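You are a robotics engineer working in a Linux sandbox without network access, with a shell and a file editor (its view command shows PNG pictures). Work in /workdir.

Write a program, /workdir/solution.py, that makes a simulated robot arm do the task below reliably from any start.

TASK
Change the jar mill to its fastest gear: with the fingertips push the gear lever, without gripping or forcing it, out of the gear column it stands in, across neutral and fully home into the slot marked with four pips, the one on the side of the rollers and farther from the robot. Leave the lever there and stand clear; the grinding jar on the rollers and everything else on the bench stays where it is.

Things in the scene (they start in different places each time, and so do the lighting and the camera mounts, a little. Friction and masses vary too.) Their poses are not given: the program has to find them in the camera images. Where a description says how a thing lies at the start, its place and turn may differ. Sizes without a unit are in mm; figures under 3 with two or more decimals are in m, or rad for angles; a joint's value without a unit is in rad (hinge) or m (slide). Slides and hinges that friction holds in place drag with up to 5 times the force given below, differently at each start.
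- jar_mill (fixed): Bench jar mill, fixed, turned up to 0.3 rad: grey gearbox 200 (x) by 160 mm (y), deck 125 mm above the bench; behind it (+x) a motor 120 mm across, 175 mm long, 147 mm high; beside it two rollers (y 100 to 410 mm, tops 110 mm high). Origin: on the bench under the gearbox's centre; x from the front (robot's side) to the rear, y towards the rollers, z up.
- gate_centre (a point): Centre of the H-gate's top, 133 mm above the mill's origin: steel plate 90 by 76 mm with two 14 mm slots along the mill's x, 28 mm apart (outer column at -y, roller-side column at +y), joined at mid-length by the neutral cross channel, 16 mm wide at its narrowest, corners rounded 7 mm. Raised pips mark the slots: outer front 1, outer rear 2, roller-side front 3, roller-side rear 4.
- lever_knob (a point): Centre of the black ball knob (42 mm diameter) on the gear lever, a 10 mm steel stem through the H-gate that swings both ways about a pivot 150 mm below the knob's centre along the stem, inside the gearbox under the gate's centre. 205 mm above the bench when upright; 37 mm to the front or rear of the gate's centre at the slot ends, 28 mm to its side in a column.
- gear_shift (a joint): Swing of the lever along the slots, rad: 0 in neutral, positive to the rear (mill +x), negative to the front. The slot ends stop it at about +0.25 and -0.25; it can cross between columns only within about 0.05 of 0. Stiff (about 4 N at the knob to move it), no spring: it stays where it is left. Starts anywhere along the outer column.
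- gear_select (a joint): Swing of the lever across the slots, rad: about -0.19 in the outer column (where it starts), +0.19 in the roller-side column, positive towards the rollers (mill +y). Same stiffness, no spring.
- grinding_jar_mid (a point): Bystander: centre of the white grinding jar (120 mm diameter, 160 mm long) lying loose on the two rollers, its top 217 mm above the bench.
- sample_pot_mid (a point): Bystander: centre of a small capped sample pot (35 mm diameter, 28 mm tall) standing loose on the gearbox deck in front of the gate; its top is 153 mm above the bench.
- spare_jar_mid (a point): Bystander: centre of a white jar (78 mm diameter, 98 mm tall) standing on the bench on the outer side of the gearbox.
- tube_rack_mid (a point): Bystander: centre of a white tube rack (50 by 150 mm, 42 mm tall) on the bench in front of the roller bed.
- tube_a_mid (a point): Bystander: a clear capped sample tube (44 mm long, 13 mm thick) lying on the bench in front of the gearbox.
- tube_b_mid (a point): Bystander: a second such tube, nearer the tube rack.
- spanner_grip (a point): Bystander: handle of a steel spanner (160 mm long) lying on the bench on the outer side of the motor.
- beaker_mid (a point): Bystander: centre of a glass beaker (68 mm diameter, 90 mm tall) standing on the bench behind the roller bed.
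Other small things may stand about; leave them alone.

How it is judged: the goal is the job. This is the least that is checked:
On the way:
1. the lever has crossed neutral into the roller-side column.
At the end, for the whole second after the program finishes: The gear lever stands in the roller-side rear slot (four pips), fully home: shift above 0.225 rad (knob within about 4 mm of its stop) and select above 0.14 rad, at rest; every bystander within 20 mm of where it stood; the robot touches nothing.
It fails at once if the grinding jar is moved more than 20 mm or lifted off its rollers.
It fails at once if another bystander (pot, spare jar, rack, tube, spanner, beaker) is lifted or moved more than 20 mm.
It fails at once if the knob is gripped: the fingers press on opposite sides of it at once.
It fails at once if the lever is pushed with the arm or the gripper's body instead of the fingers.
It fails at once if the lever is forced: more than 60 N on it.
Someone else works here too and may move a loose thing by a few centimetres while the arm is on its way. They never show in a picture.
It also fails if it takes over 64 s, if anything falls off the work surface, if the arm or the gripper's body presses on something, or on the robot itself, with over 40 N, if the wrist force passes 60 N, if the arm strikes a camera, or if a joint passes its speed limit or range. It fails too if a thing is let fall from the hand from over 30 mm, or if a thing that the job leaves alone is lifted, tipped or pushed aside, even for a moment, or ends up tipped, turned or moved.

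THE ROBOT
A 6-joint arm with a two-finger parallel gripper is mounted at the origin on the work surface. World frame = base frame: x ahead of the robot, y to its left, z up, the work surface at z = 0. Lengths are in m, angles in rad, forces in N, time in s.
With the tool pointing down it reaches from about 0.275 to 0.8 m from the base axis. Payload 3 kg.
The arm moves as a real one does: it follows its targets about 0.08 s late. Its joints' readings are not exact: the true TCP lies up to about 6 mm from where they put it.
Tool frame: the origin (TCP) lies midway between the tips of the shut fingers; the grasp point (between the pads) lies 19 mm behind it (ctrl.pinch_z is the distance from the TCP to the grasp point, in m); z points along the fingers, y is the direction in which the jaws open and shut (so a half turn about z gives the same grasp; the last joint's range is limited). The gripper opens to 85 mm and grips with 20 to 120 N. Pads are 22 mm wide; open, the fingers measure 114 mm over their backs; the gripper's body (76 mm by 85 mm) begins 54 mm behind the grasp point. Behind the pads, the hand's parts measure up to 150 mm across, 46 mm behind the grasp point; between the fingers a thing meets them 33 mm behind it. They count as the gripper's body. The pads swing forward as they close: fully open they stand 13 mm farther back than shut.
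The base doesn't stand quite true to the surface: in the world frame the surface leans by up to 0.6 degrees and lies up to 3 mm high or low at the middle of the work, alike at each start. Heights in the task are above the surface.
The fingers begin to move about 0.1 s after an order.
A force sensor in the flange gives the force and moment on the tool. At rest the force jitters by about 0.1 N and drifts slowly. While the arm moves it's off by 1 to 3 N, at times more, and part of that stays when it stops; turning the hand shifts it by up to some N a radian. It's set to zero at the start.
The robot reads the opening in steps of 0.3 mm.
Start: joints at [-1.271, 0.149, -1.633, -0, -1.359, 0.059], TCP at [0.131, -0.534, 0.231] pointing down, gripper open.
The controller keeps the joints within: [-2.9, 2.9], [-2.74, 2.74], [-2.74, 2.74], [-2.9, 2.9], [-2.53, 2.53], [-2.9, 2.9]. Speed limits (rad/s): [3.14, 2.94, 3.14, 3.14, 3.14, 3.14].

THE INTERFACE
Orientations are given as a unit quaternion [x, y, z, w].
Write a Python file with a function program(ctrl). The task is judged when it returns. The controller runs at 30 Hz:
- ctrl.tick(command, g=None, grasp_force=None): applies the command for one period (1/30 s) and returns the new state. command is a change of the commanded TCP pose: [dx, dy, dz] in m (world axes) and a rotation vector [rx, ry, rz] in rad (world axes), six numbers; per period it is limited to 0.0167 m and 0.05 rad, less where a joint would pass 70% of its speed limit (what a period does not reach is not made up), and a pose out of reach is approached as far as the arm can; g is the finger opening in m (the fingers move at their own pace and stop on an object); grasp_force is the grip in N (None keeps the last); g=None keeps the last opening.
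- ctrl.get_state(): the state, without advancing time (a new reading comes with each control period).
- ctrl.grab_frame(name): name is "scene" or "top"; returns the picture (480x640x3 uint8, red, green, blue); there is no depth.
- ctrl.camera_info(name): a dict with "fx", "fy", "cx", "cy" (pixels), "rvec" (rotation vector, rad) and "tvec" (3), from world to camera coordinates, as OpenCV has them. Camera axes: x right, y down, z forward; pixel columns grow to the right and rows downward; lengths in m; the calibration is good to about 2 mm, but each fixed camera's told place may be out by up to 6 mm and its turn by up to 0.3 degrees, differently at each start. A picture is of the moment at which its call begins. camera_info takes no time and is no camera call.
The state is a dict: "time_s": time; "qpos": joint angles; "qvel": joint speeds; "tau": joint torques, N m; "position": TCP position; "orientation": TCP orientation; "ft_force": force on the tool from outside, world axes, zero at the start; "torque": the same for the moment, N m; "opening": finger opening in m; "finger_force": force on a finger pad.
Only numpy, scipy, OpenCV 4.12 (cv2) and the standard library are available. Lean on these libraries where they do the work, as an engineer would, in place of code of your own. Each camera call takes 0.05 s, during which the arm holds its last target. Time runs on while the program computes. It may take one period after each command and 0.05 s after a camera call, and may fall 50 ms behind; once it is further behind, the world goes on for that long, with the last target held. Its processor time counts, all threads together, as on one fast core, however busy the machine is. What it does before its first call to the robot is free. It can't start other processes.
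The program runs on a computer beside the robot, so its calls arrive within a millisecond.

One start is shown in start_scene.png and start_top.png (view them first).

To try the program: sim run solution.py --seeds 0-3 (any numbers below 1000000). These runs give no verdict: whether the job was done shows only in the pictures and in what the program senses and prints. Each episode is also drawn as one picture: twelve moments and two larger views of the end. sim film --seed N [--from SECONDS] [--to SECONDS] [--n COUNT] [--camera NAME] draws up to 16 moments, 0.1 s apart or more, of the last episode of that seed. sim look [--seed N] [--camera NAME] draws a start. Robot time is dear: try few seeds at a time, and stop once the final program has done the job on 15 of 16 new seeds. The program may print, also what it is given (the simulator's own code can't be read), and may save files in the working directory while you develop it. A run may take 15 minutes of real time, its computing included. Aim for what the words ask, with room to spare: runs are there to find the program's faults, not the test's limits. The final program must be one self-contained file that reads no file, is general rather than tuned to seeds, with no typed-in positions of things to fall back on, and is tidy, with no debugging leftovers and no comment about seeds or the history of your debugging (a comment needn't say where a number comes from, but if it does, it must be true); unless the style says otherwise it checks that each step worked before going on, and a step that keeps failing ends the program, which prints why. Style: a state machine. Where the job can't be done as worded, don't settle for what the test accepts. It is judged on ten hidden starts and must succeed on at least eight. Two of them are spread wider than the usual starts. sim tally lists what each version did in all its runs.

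View /workdir/start_scene.png

View /workdir/start_top.png

```bash
cd /workdir; ls -la; sim --help; nproc; python3 -c "import cv2,scipy;print(cv2.__version__,scipy.__version__)"
```

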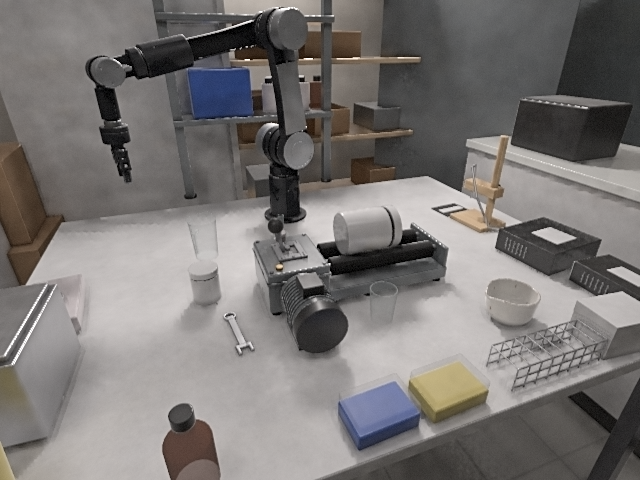

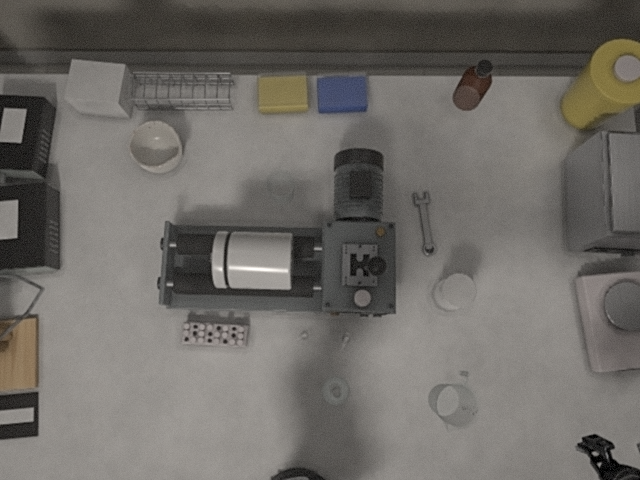

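```text
total 840
drwxr-xr-x  3 agent agent   4096 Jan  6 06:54 .
drwxr-xr-x 23 root  root    4096 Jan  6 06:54 ..
drwxr-xr-x  2 agent agent   4096 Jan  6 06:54 pics
-rw-r--r--  1 agent agent 417503 Jan  1  1970 start_scene.png
-rw-r--r--  1 agent agent 429912 Jan  1  1970 start_top.png
usage: sim [-h] {run,look,film,tally} ...

positional arguments:
  {run,look,film,tally}

options:
  -h, --help            show this help message and exit
4
4.12.0 1.16.1
```

```bash
cd /workdir; for c in run look film tally; do sim $c --help; done; ls pics
python3 -c "
import cv2
a=cv2.imread('start_top.png')[190:330,300:420];b=cv2.imread('start_scene.png')[195:335,235:355]
import numpy as np
cv2.imwrite('z.png',cv2.resize(np.hstack([a,b]),None,fx=6,fy=6,interpolation=cv2.INTER_CUBIC))"
```

View /workdir/z.png

```text
usage: sim run [-h] [--seeds SEEDS] [--film] program

positional arguments:
  program

options:
  -h, --help     show this help message and exit
  --seeds SEEDS
  --film
usage: sim look [-h] [--seed SEED] [--camera CAMERA]

options:
  -h, --help       show this help message and exit
  --seed SEED
  --camera CAMERA
usage: sim film [-h] [--seed SEED] [--from START] [--to STOP] [--n N]
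                [--camera CAMERA]

options:
  -h, --help       show this help message and exit
  --seed SEED
  --from START
  --to STOP
  --n N
  --camera CAMERA
usage: sim tally [-h] [program]

positional arguments:
  program

options:
  -h, --help  show this help message and exit
```

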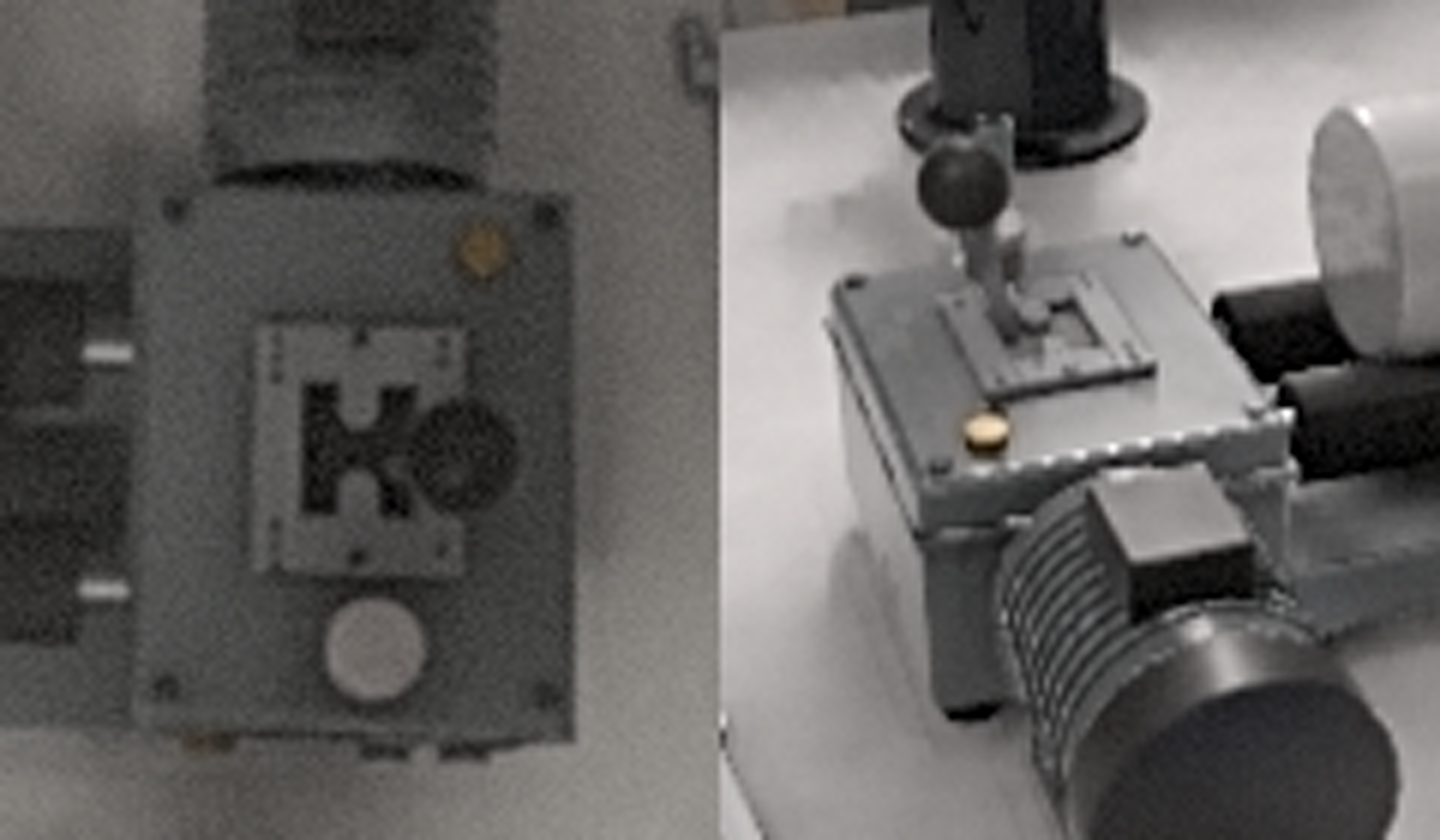

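```bash
cd /workdir; mkdir -p data; cat > grab.py <<'E'
import numpy as np, pickle, time
def program(ctrl):
    d={n:[ctrl.grab_frame(n) for _ in range(6)] for n in('top','scene')}
    d['info']={n:ctrl.camera_info(n) for n in('top','scene')}
    d['state']=ctrl.get_state()
    print(d['info'],d['state'])
    pickle.dump(d,open('data/g%d.pkl'%time.time_ns(),'wb'))
E
time sim run grab.py --seeds 0-5; ls data pics; time sim look --seed 10
```

```text
seed 0: ran (1.9 s)
  peaks (forces smoothed over 0.04 s; joint_speed as a share of its limit): {'wrist_N': 0.02, 'joint_speed': 0.0}
  printed:
    {'top': {'fx': 526.3448168121766, 'fy': 526.3448168121766, 'cx': 314.3970997312392, 'cy': 247.30627186711277, 'rvec': array([ 2.10737079, -2.12382503,  0.20512707]), 'tvec': array([-0.0608157 ,  0.56671627,  1.16887859])}, 'scene': {'fx': 380.86850042900755, 'fy': 380.86850042900755, 'cx': 318.3472200030007, 'cy': 241.80482217665343, 'rvec': array([ 1.77277095,  1.22561822, -0.70742832]), 'tvec': array([-0.14900613, -0.13675833,  1.53664059])}} {'time_s': 0.6, 'qpos': array([-1.27108603e+00,  1.49603243e-01, -1.63354914e+00,  8.36536620e-05,
           -1.35950356e+00,  5.88995135e-02]), 'qvel': array([-2.77946238e-04, -1.33416957e-03, -3.42694824e-05,  1.01503868e-03,
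           -1.63122780e-03, -2.75467794e-03]), 'tau': array([-2.58260595e-01, -3.89994193e+01,  2.02131770e+01, -7.20645424e-01,
            1.61011894e-02, -4.82426776e-03]), 'position': array([ 0.13113622, -0.53387939,  0.23074888]), 'orientation': array([ 7.86915708e-01, -6.17060276e-01, -4.13653518e-04, -3.36465515e-04]), 'ft_force': array([-0.01251938, -0.18580299,  0.07139722]), 'torque': array([ 0.00627838, -0.00870206, -0.00405962]), 'finger_force': 0.0, 'opening': 0.08534599999999999}
seed 1: ran (1.9 s)
  peaks (forces smoothed over 0.04 s; joint_speed as a share of its limit): {'wrist_N': 0.02, 'joint_speed': 0.0}
  printed:
    {'top': {'fx': 526.3448168121766, 'fy': 526.3448168121766, 'cx': 314.3970997312392, 'cy': 247.30627186711277, 'rvec': array([ 2.08661096, -2.13075004,  0.20769086]), 'tvec': array([-0.03821834,  0.56379721,  1.18849164])}, 'scene': {'fx': 380.86850042900755, 'fy': 380.86850042900755, 'cx': 318.3472200030007, 'cy': 241.80482217665343, 'rvec': array([ 1.75627646,  1.18236918, -0.70373049]), 'tvec': array([-0.17150551, -0.12319429,  1.52837271])}} {'time_s': 0.6, 'qpos': array([-1.27109332e+00,  1.49598324e-01, -1.63354385e+00,  8.02731220e-05,
           -1.35950532e+00,  5.89005710e-02]), 'qvel': array([ 0.00109718, -0.00062713, -0.00047609,  0.00101125, -0.00100458,
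            0.00208807]), 'tau': array([-2.52787256e-01, -3.89982583e+01,  2.02109763e+01, -7.13918832e-01,
            1.58289821e-02, -1.88759540e-03]), 'position': array([ 0.13113191, -0.53388254,  0.23075436]), 'orientation': array([ 7.86913355e-01, -6.17063281e-01, -4.11122101e-04, -3.32702377e-04]), 'ft_force': array([-0.00041762, -0.15095301,  0.11403845]), 'torque': array([ 0.00332976, -0.00401887, -0.00133539]), 'finger_force': 0.0, 'opening': 0.08534599999999999}
seed 2: ran (1.9 s)
  peaks (forces smoothed over 0.04 s; joint_speed as a share of its limit): {'wrist_N': 0.02, 'joint_speed': 0.0}
  printed:
    {'top': {'fx': 526.3448168121766, 'fy': 526.3448168121766, 'cx': 314.3970997312392, 'cy': 247.30627186711277, 'rvec': array([ 2.14163683, -2.106962  ,  0.23546106]), 'tvec': array([-0.07402598,  0.56841268,  1.19281598])}, 'scene': {'fx': 380.86850042900755, 'fy': 380.86850042900755, 'cx': 318.3472200030007, 'cy': 241.80482217665343, 'rvec': array([ 1.77739835,  1.22243502, -0.74107298]), 'tvec': array([-0.13123244, -0.1454042 ,  1.54766049])}} {'time_s': 0.6, 'qpos': array([-1.27108806e+00,  1.49598090e-01, -1.63354573e+00,  8.31807212e-05,
           -1.35949970e+00,  5.88959612e-02]), 'qvel': array([-1.46429704e-03, -2.53764399e-03, -5.50745527e-06,  9.29160355e-04,
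           -2.68271381e-04,  1.53288955e-03]), 'tau': array([-2.46559919e-01, -3.89916607e+01,  2.02156544e+01, -7.13919414e-01,
            1.74066475e-02, -2.18326112e-03]), 'position': array([ 0.13113587, -0.53388252,  0.23075342]), 'orientation': array([ 7.86916210e-01, -6.17059641e-01, -4.08678135e-04, -3.32737502e-04]), 'ft_force': array([ 0.09090175, -0.11068562, -0.2972899 ]), 'torque': array([-0.00822844,  0.00592536,  0.01219049]), 'finger_force': 0.0, 'opening': 0.08534599999999999}
seed 3: ran (1.9 s)
  peaks (forces smoothed over 0.04 s; joint_speed as a share of its limit): {'wrist_N': 0.02, 'joint_speed': 0.0}
  printed:
    {'top': {'fx': 526.3448168121766, 'fy': 526.3448168121766, 'cx': 314.3970997312392, 'cy': 247.30627186711277, 'rvec': array([ 2.14859258, -2.1016527 ,  0.16628042]), 'tvec': array([-0.04998283,  0.5451697 ,  1.21002612])}, 'scene': {'fx': 380.86850042900755, 'fy': 380.86850042900755, 'cx': 318.3472200030007, 'cy': 241.80482217665343, 'rvec': array([ 1.77501081,  1.2202368 , -0.72101859]), 'tvec': array([-0.13834038, -0.15026219,  1.55012466])}} {'time_s': 0.6, 'qpos': array([-1.27108924e+00,  1.49600489e-01, -1.63354332e+00,  7.97184889e-05,
           -1.35950241e+00,  5.89002433e-02]), 'qvel': array([-0.00139196, -0.00145764,  0.00224339, -0.0001412 ,  0.00068117,
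           -0.00177754]), 'tau': array([-2.46432720e-01, -3.89979990e+01,  2.02147796e+01, -7.22323921e-01,
            1.39534852e-02, -4.06771186e-04]), 'position': array([ 0.13113423, -0.53388306,  0.23075346]), 'orientation': array([ 7.86914748e-01, -6.17061505e-01, -4.10752200e-04, -3.32114891e-04]), 'ft_force': array([-0.0805584 ,  0.18182324, -0.12618058]), 'torque': array([-0.00604149,  0.00237587, -0.00419025]), 'finger_force': 0.0, 'opening': 0.08534599999999999}
seed 4: ran (1.9 s)
  peaks (forces smoothed over 0.04 s; joint_speed as a share of its limit): {'wrist_N': 0.02, 'joint_speed': 0.0}
  printed:
    {'top': {'fx': 526.3448168121766, 'fy': 526.3448168121766, 'cx': 314.3970997312392, 'cy': 247.30627186711277, 'rvec': array([ 2.20325436, -2.00489481,  0.20663668]), 'tvec': array([-0.09784653,  0.55929323,  1.19175767])}, 'scene': {'fx': 380.86850042900755, 'fy': 380.86850042900755, 'cx': 318.3472200030007, 'cy': 241.80482217665343, 'rvec': array([ 1.75476114,  1.20729773, -0.73836984]), 'tvec': array([-0.15483125, -0.10555334,  1.5439207 ])}} {'time_s': 0.6, 'qpos': array([-1.27109293e+00,  1.49599327e-01, -1.63354836e+00,  8.11130079e-05,
           -1.35950136e+00,  5.88983118e-02]), 'qvel': array([ 1.09560331e-04, -6.37753544e-04, -3.06303366e-04, -8.20889075e-04,
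           -8.85241633e-05, -1.87863356e-04]), 'tau': array([-2.51767887e-01, -3.89963386e+01,  2.02206550e+01, -7.10295507e-01,
            1.57478377e-02, -6.21335579e-03]), 'position': array([ 0.13113216, -0.53388173,  0.23075154]), 'orientation': array([ 7.86914117e-01, -6.17062308e-01, -4.11527195e-04, -3.33483245e-04]), 'ft_force': array([ 0.01698569, -0.13269559, -0.18949855]), 'torque': array([0.00382565, 0.00932521, 0.00436595]), 'finger_force': 0.0, 'opening': 0.08534599999999999}
seed 5: ran (1.9 s)
  peaks (forces smoothed over 0.04 s; joint_speed as a share of its limit): {'wrist_N': 0.02, 'joint_speed': 0.0}
  printed:
    {'top': {'fx': 526.3448168121766, 'fy': 526.3448168121766, 'cx': 314.3970997312392, 'cy': 247.30627186711277, 'rvec': array([ 2.10852806, -2.14079391,  0.21821646]), 'tvec': array([-0.05428902,  0.55707503,  1.18371968])}, 'scene': {'fx': 380.86850042900755, 'fy': 380.86850042900755, 'cx': 318.3472200030007, 'cy': 241.80482217665343, 'rvec': array([ 1.75258232,  1.21872528, -0.70125681]), 'tvec': array([-0.15207141, -0.12934468,  1.54006666])}} {'time_s': 0.6, 'qpos': array([-1.27109107e+00,  1.49601045e-01, -1.63354972e+00,  8.29927940e-05,
           -1.35950229e+00,  5.88961842e-02]), 'qvel': array([ 9.12169493e-04, -1.59328221e-03, -8.00511821e-05, -1.80778204e-03,
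           -1.04892838e-03, -3.49687397e-04]), 'tau': array([-2.40492115e-01, -3.89957358e+01,  2.02201337e+01, -7.13474019e-01,
            1.81559374e-02,  1.57550644e-03]), 'position': array([ 0.13113342, -0.53388038,  0.23074984]), 'orientation': array([ 7.86915223e-01, -6.17060896e-01, -4.12650271e-04, -3.35379787e-04]), 'ft_force': array([-0.00207865, -0.06817935, -0.07735243]), 'torque': array([-0.00447055,  0.00689353,  0.00412295]), 'finger_force': 0.0, 'opening': 0.08534599999999999}
6 run
data:
g1799218528995870921.pkl
g1799218529271198094.pkl
g1799218529300880372.pkl
g1799218529478655012.pkl
g1799218535549109530.pkl
g1799218535696826011.pkl

pics:
picture: /workdir/pics/look_1.png

real	0m15.371s
user	0m0.028s
sys	0m0.012s

real	0m2.446s
user	0m0.027s
sys	0m0.007s
```

```bash
cd /workdir; cat > v.py <<'E'
import pickle,glob,cv2,numpy as np
D=[pickle.load(open(f,'rb')) for f in sorted(glob.glob('data/g*.pkl'))]
for n in('top','scene'):
    ims=[np.mean(d[n],0).astype(np.uint8)[...,::-1] for d in D]
    cv2.imwrite(n+'.png',np.vstack([np.hstack(ims[:3]),np.hstack(ims[3:6])]))
    for d in D:
        i=d['info'][n];R=cv2.Rodrigues(i['rvec'])[0];print(n,-R.T@i['tvec'],np.std(np.array(d[n],float),0).mean())
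E
python3 v.py
```

View /workdir/top.png

View /workdir/scene.png

View /workdir/pics/look_1.png

```text
top [ 0.30810078 -0.05908351  1.27805452] 2.9046397976506175
top [ 0.33251298 -0.05896861  1.28445682] 2.7594310311221113
top [ 0.32576313 -0.06951558  1.25705569] 2.7598785180931165
top [ 0.31948997 -0.04216433  1.28356188] 2.7693601784594177
top [ 0.31811994 -0.04718122  1.26926979] 2.840497787429514
top [ 0.30913195 -0.07220878  1.28136354] 2.779417310289492
scene [ 1.3704556  -0.39964319  0.58536389] 1.2321622600515374
scene [ 1.38600463 -0.3876837   0.61097936] 1.1795608443418728
scene [ 1.36737645 -0.37848617  0.62385881] 1.2796752777782605
scene [ 1.38678987 -0.37223481  0.60981344] 1.2695150881817725
scene [ 1.37381325 -0.39059654  0.60969875] 1.2840047362941662
scene [ 1.38357809 -0.36259891  0.61076922] 1.251678451505742
```

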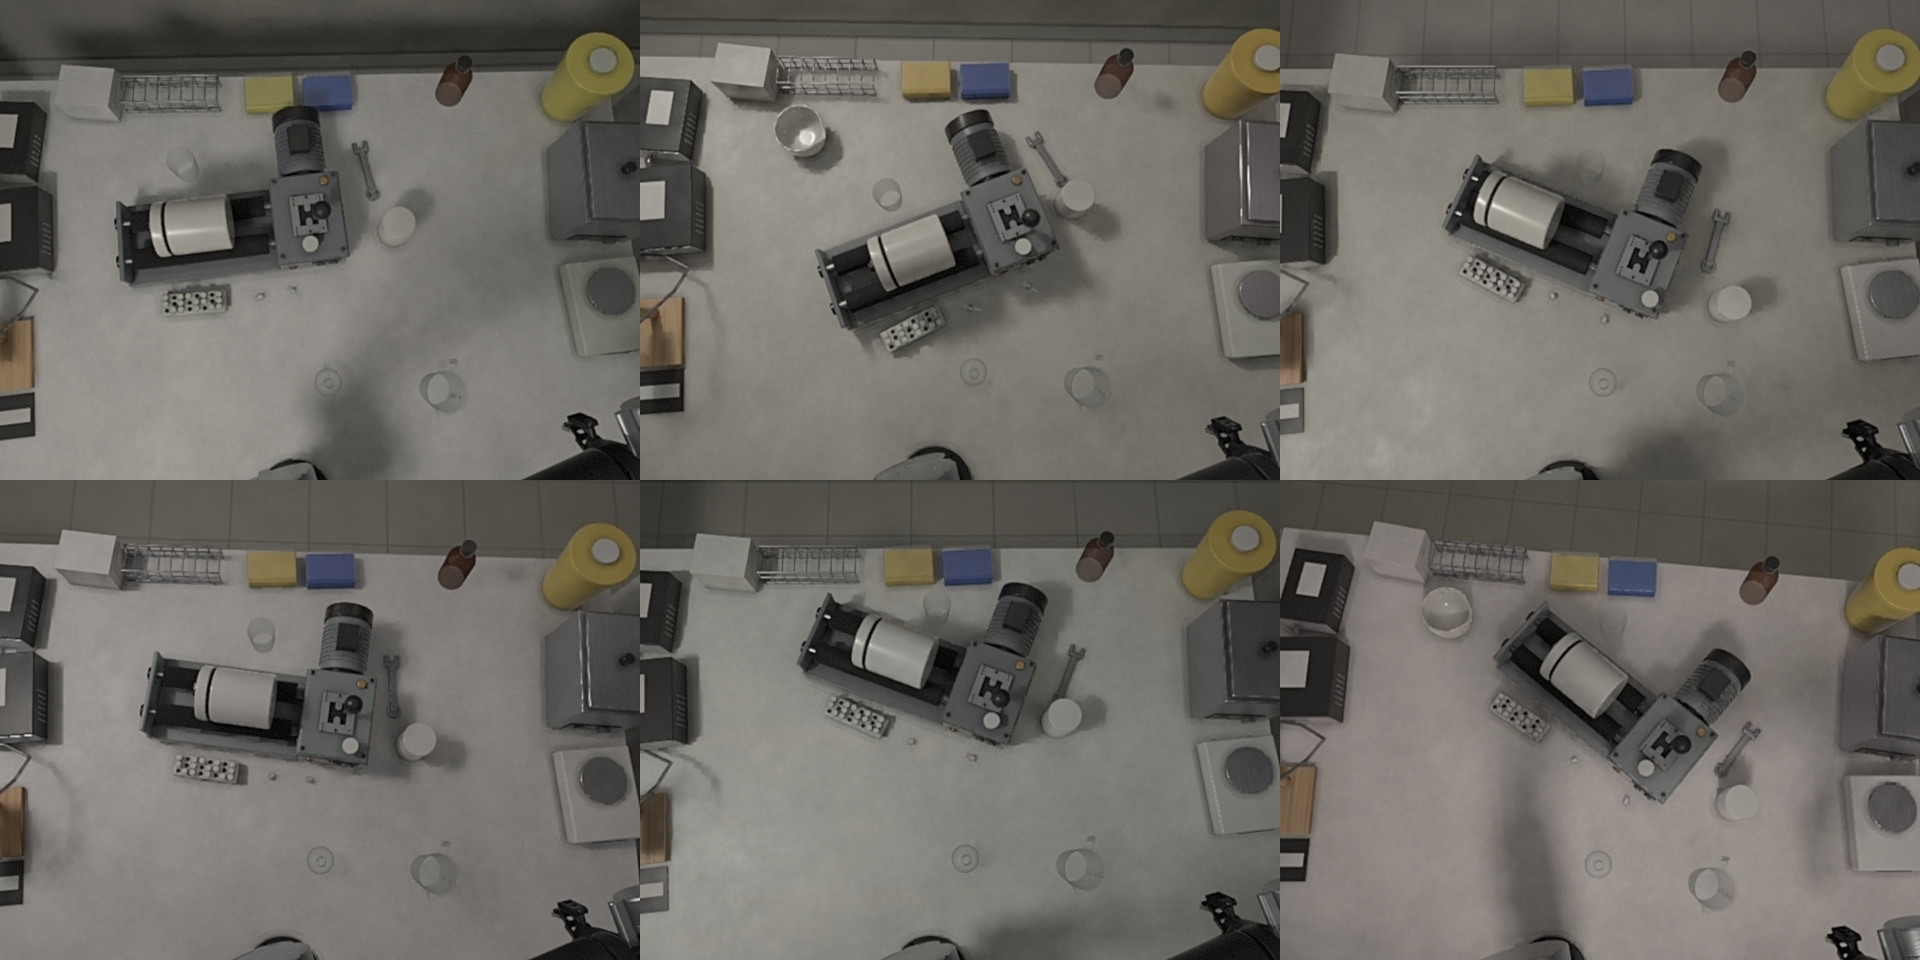

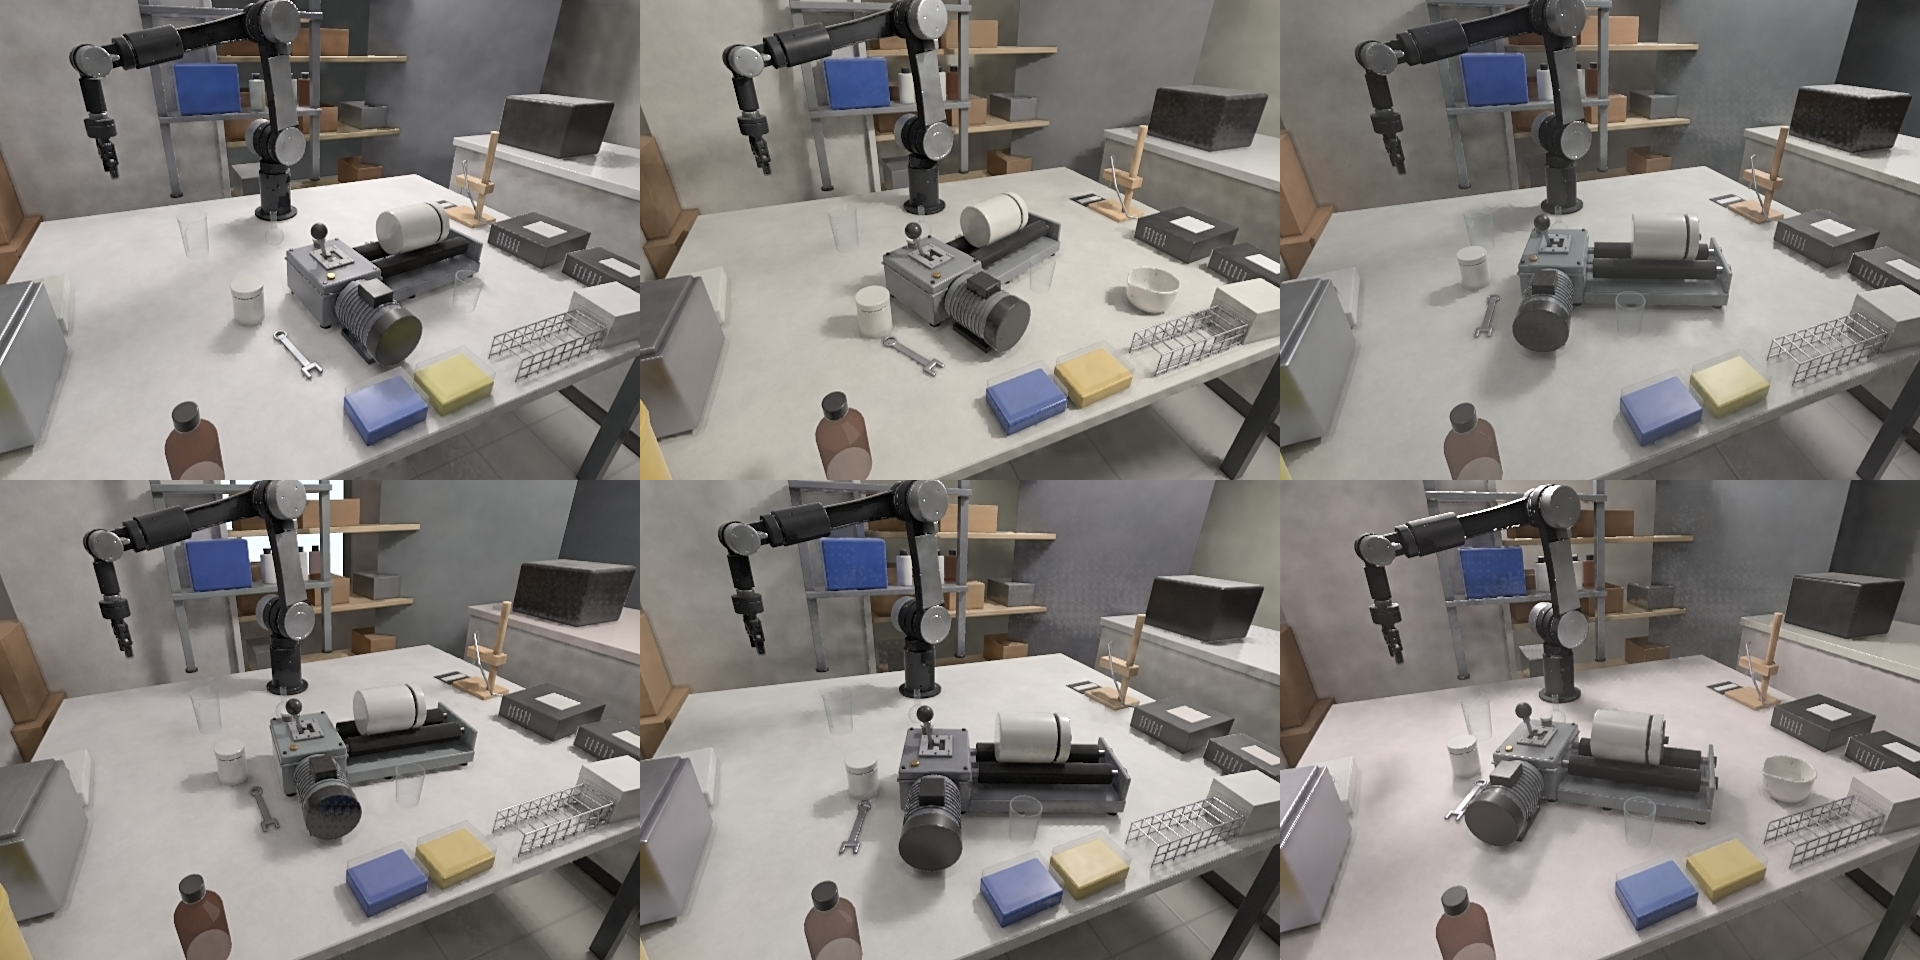

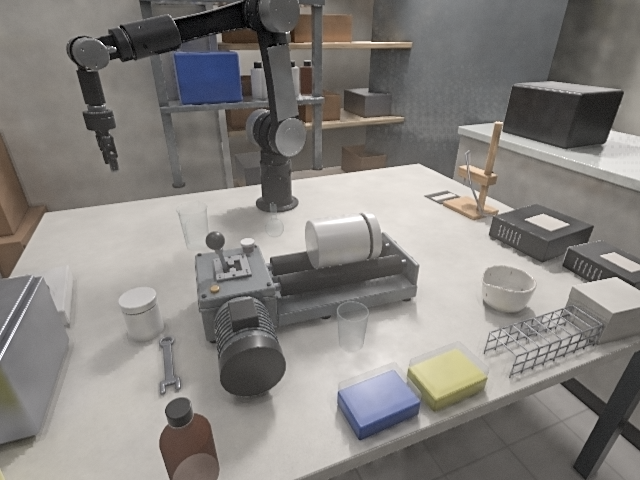

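```bash
cd /workdir; cat > v2.py <<'E'
import pickle,glob,cv2,numpy as np
D=[pickle.load(open(f,'rb')) for f in sorted(glob.glob('data/g*.pkl'))]
px=[(309,214),(1008-640,217),(1643-1280,257),(339,712-480),(991-640,688-480),(1665-1280,741-480)]
yaw=[.12,.33,-.36,-.06,-.34,-.6]
out=[]
for d,p,a in zip(D,px,yaw):
    i=d['info']['top'];R=cv2.Rodrigues(i['rvec'])[0];C=-R.T@i['tvec']
    r=R.T@[(p[0]-i['cx'])/i['fx'],(p[1]-i['cy'])/i['fy'],1];P=C+r*(.133-C[2])/r[2];print(P)
    u,v=np.meshgrid(np.arange(600),np.arange(600));x=(300-v)*.0004;y=(300-u)*.0004
    W=np.stack([P[0]+np.cos(a)*x-np.sin(a)*y,P[1]+np.sin(a)*x+np.cos(a)*y,0*x+.133],-1)@R.T+i['tvec']
    im=np.mean(d['top'],0).astype('f4')
    o=cv2.remap(im,(W[...,0]/W[...,2]*i['fx']+i['cx']).astype('f4'),(W[...,1]/W[...,2]*i['fy']+i['cy']).astype('f4'),cv2.INTER_CUBIC)
    out.append(np.clip(o*1.6,0,255).astype('u1')[...,::-1])
cv2.imwrite('z.png',np.vstack([np.hstack(out[:3]),np.hstack(out[3:6])]))
E
python3 v2.py; for s in $(seq 100 139); do sim look --seed $s --camera top; done | tail -2; sim tally
```

View /workdir/z.png

```text
[ 0.62409444 -0.03992613  0.133     ]
[ 0.60258351 -0.15783512  0.133     ]
[ 0.52849649 -0.17075612  0.133     ]
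[ 0.59038103 -0.11814644  0.133     ]
[ 0.62909838 -0.1449547   0.133     ]
[ 0.53411898 -0.20523831  0.133     ]
picture: /workdir/pics/look_40.png
picture: /workdir/pics/look_41.png
version 1, grab.py: 6 runs, on seeds 0-5; peak wrist force 0 N, highest fall 0 mm, largest shift of a thing to be left alone 0 mm
The program as it stands hasn't run.
```

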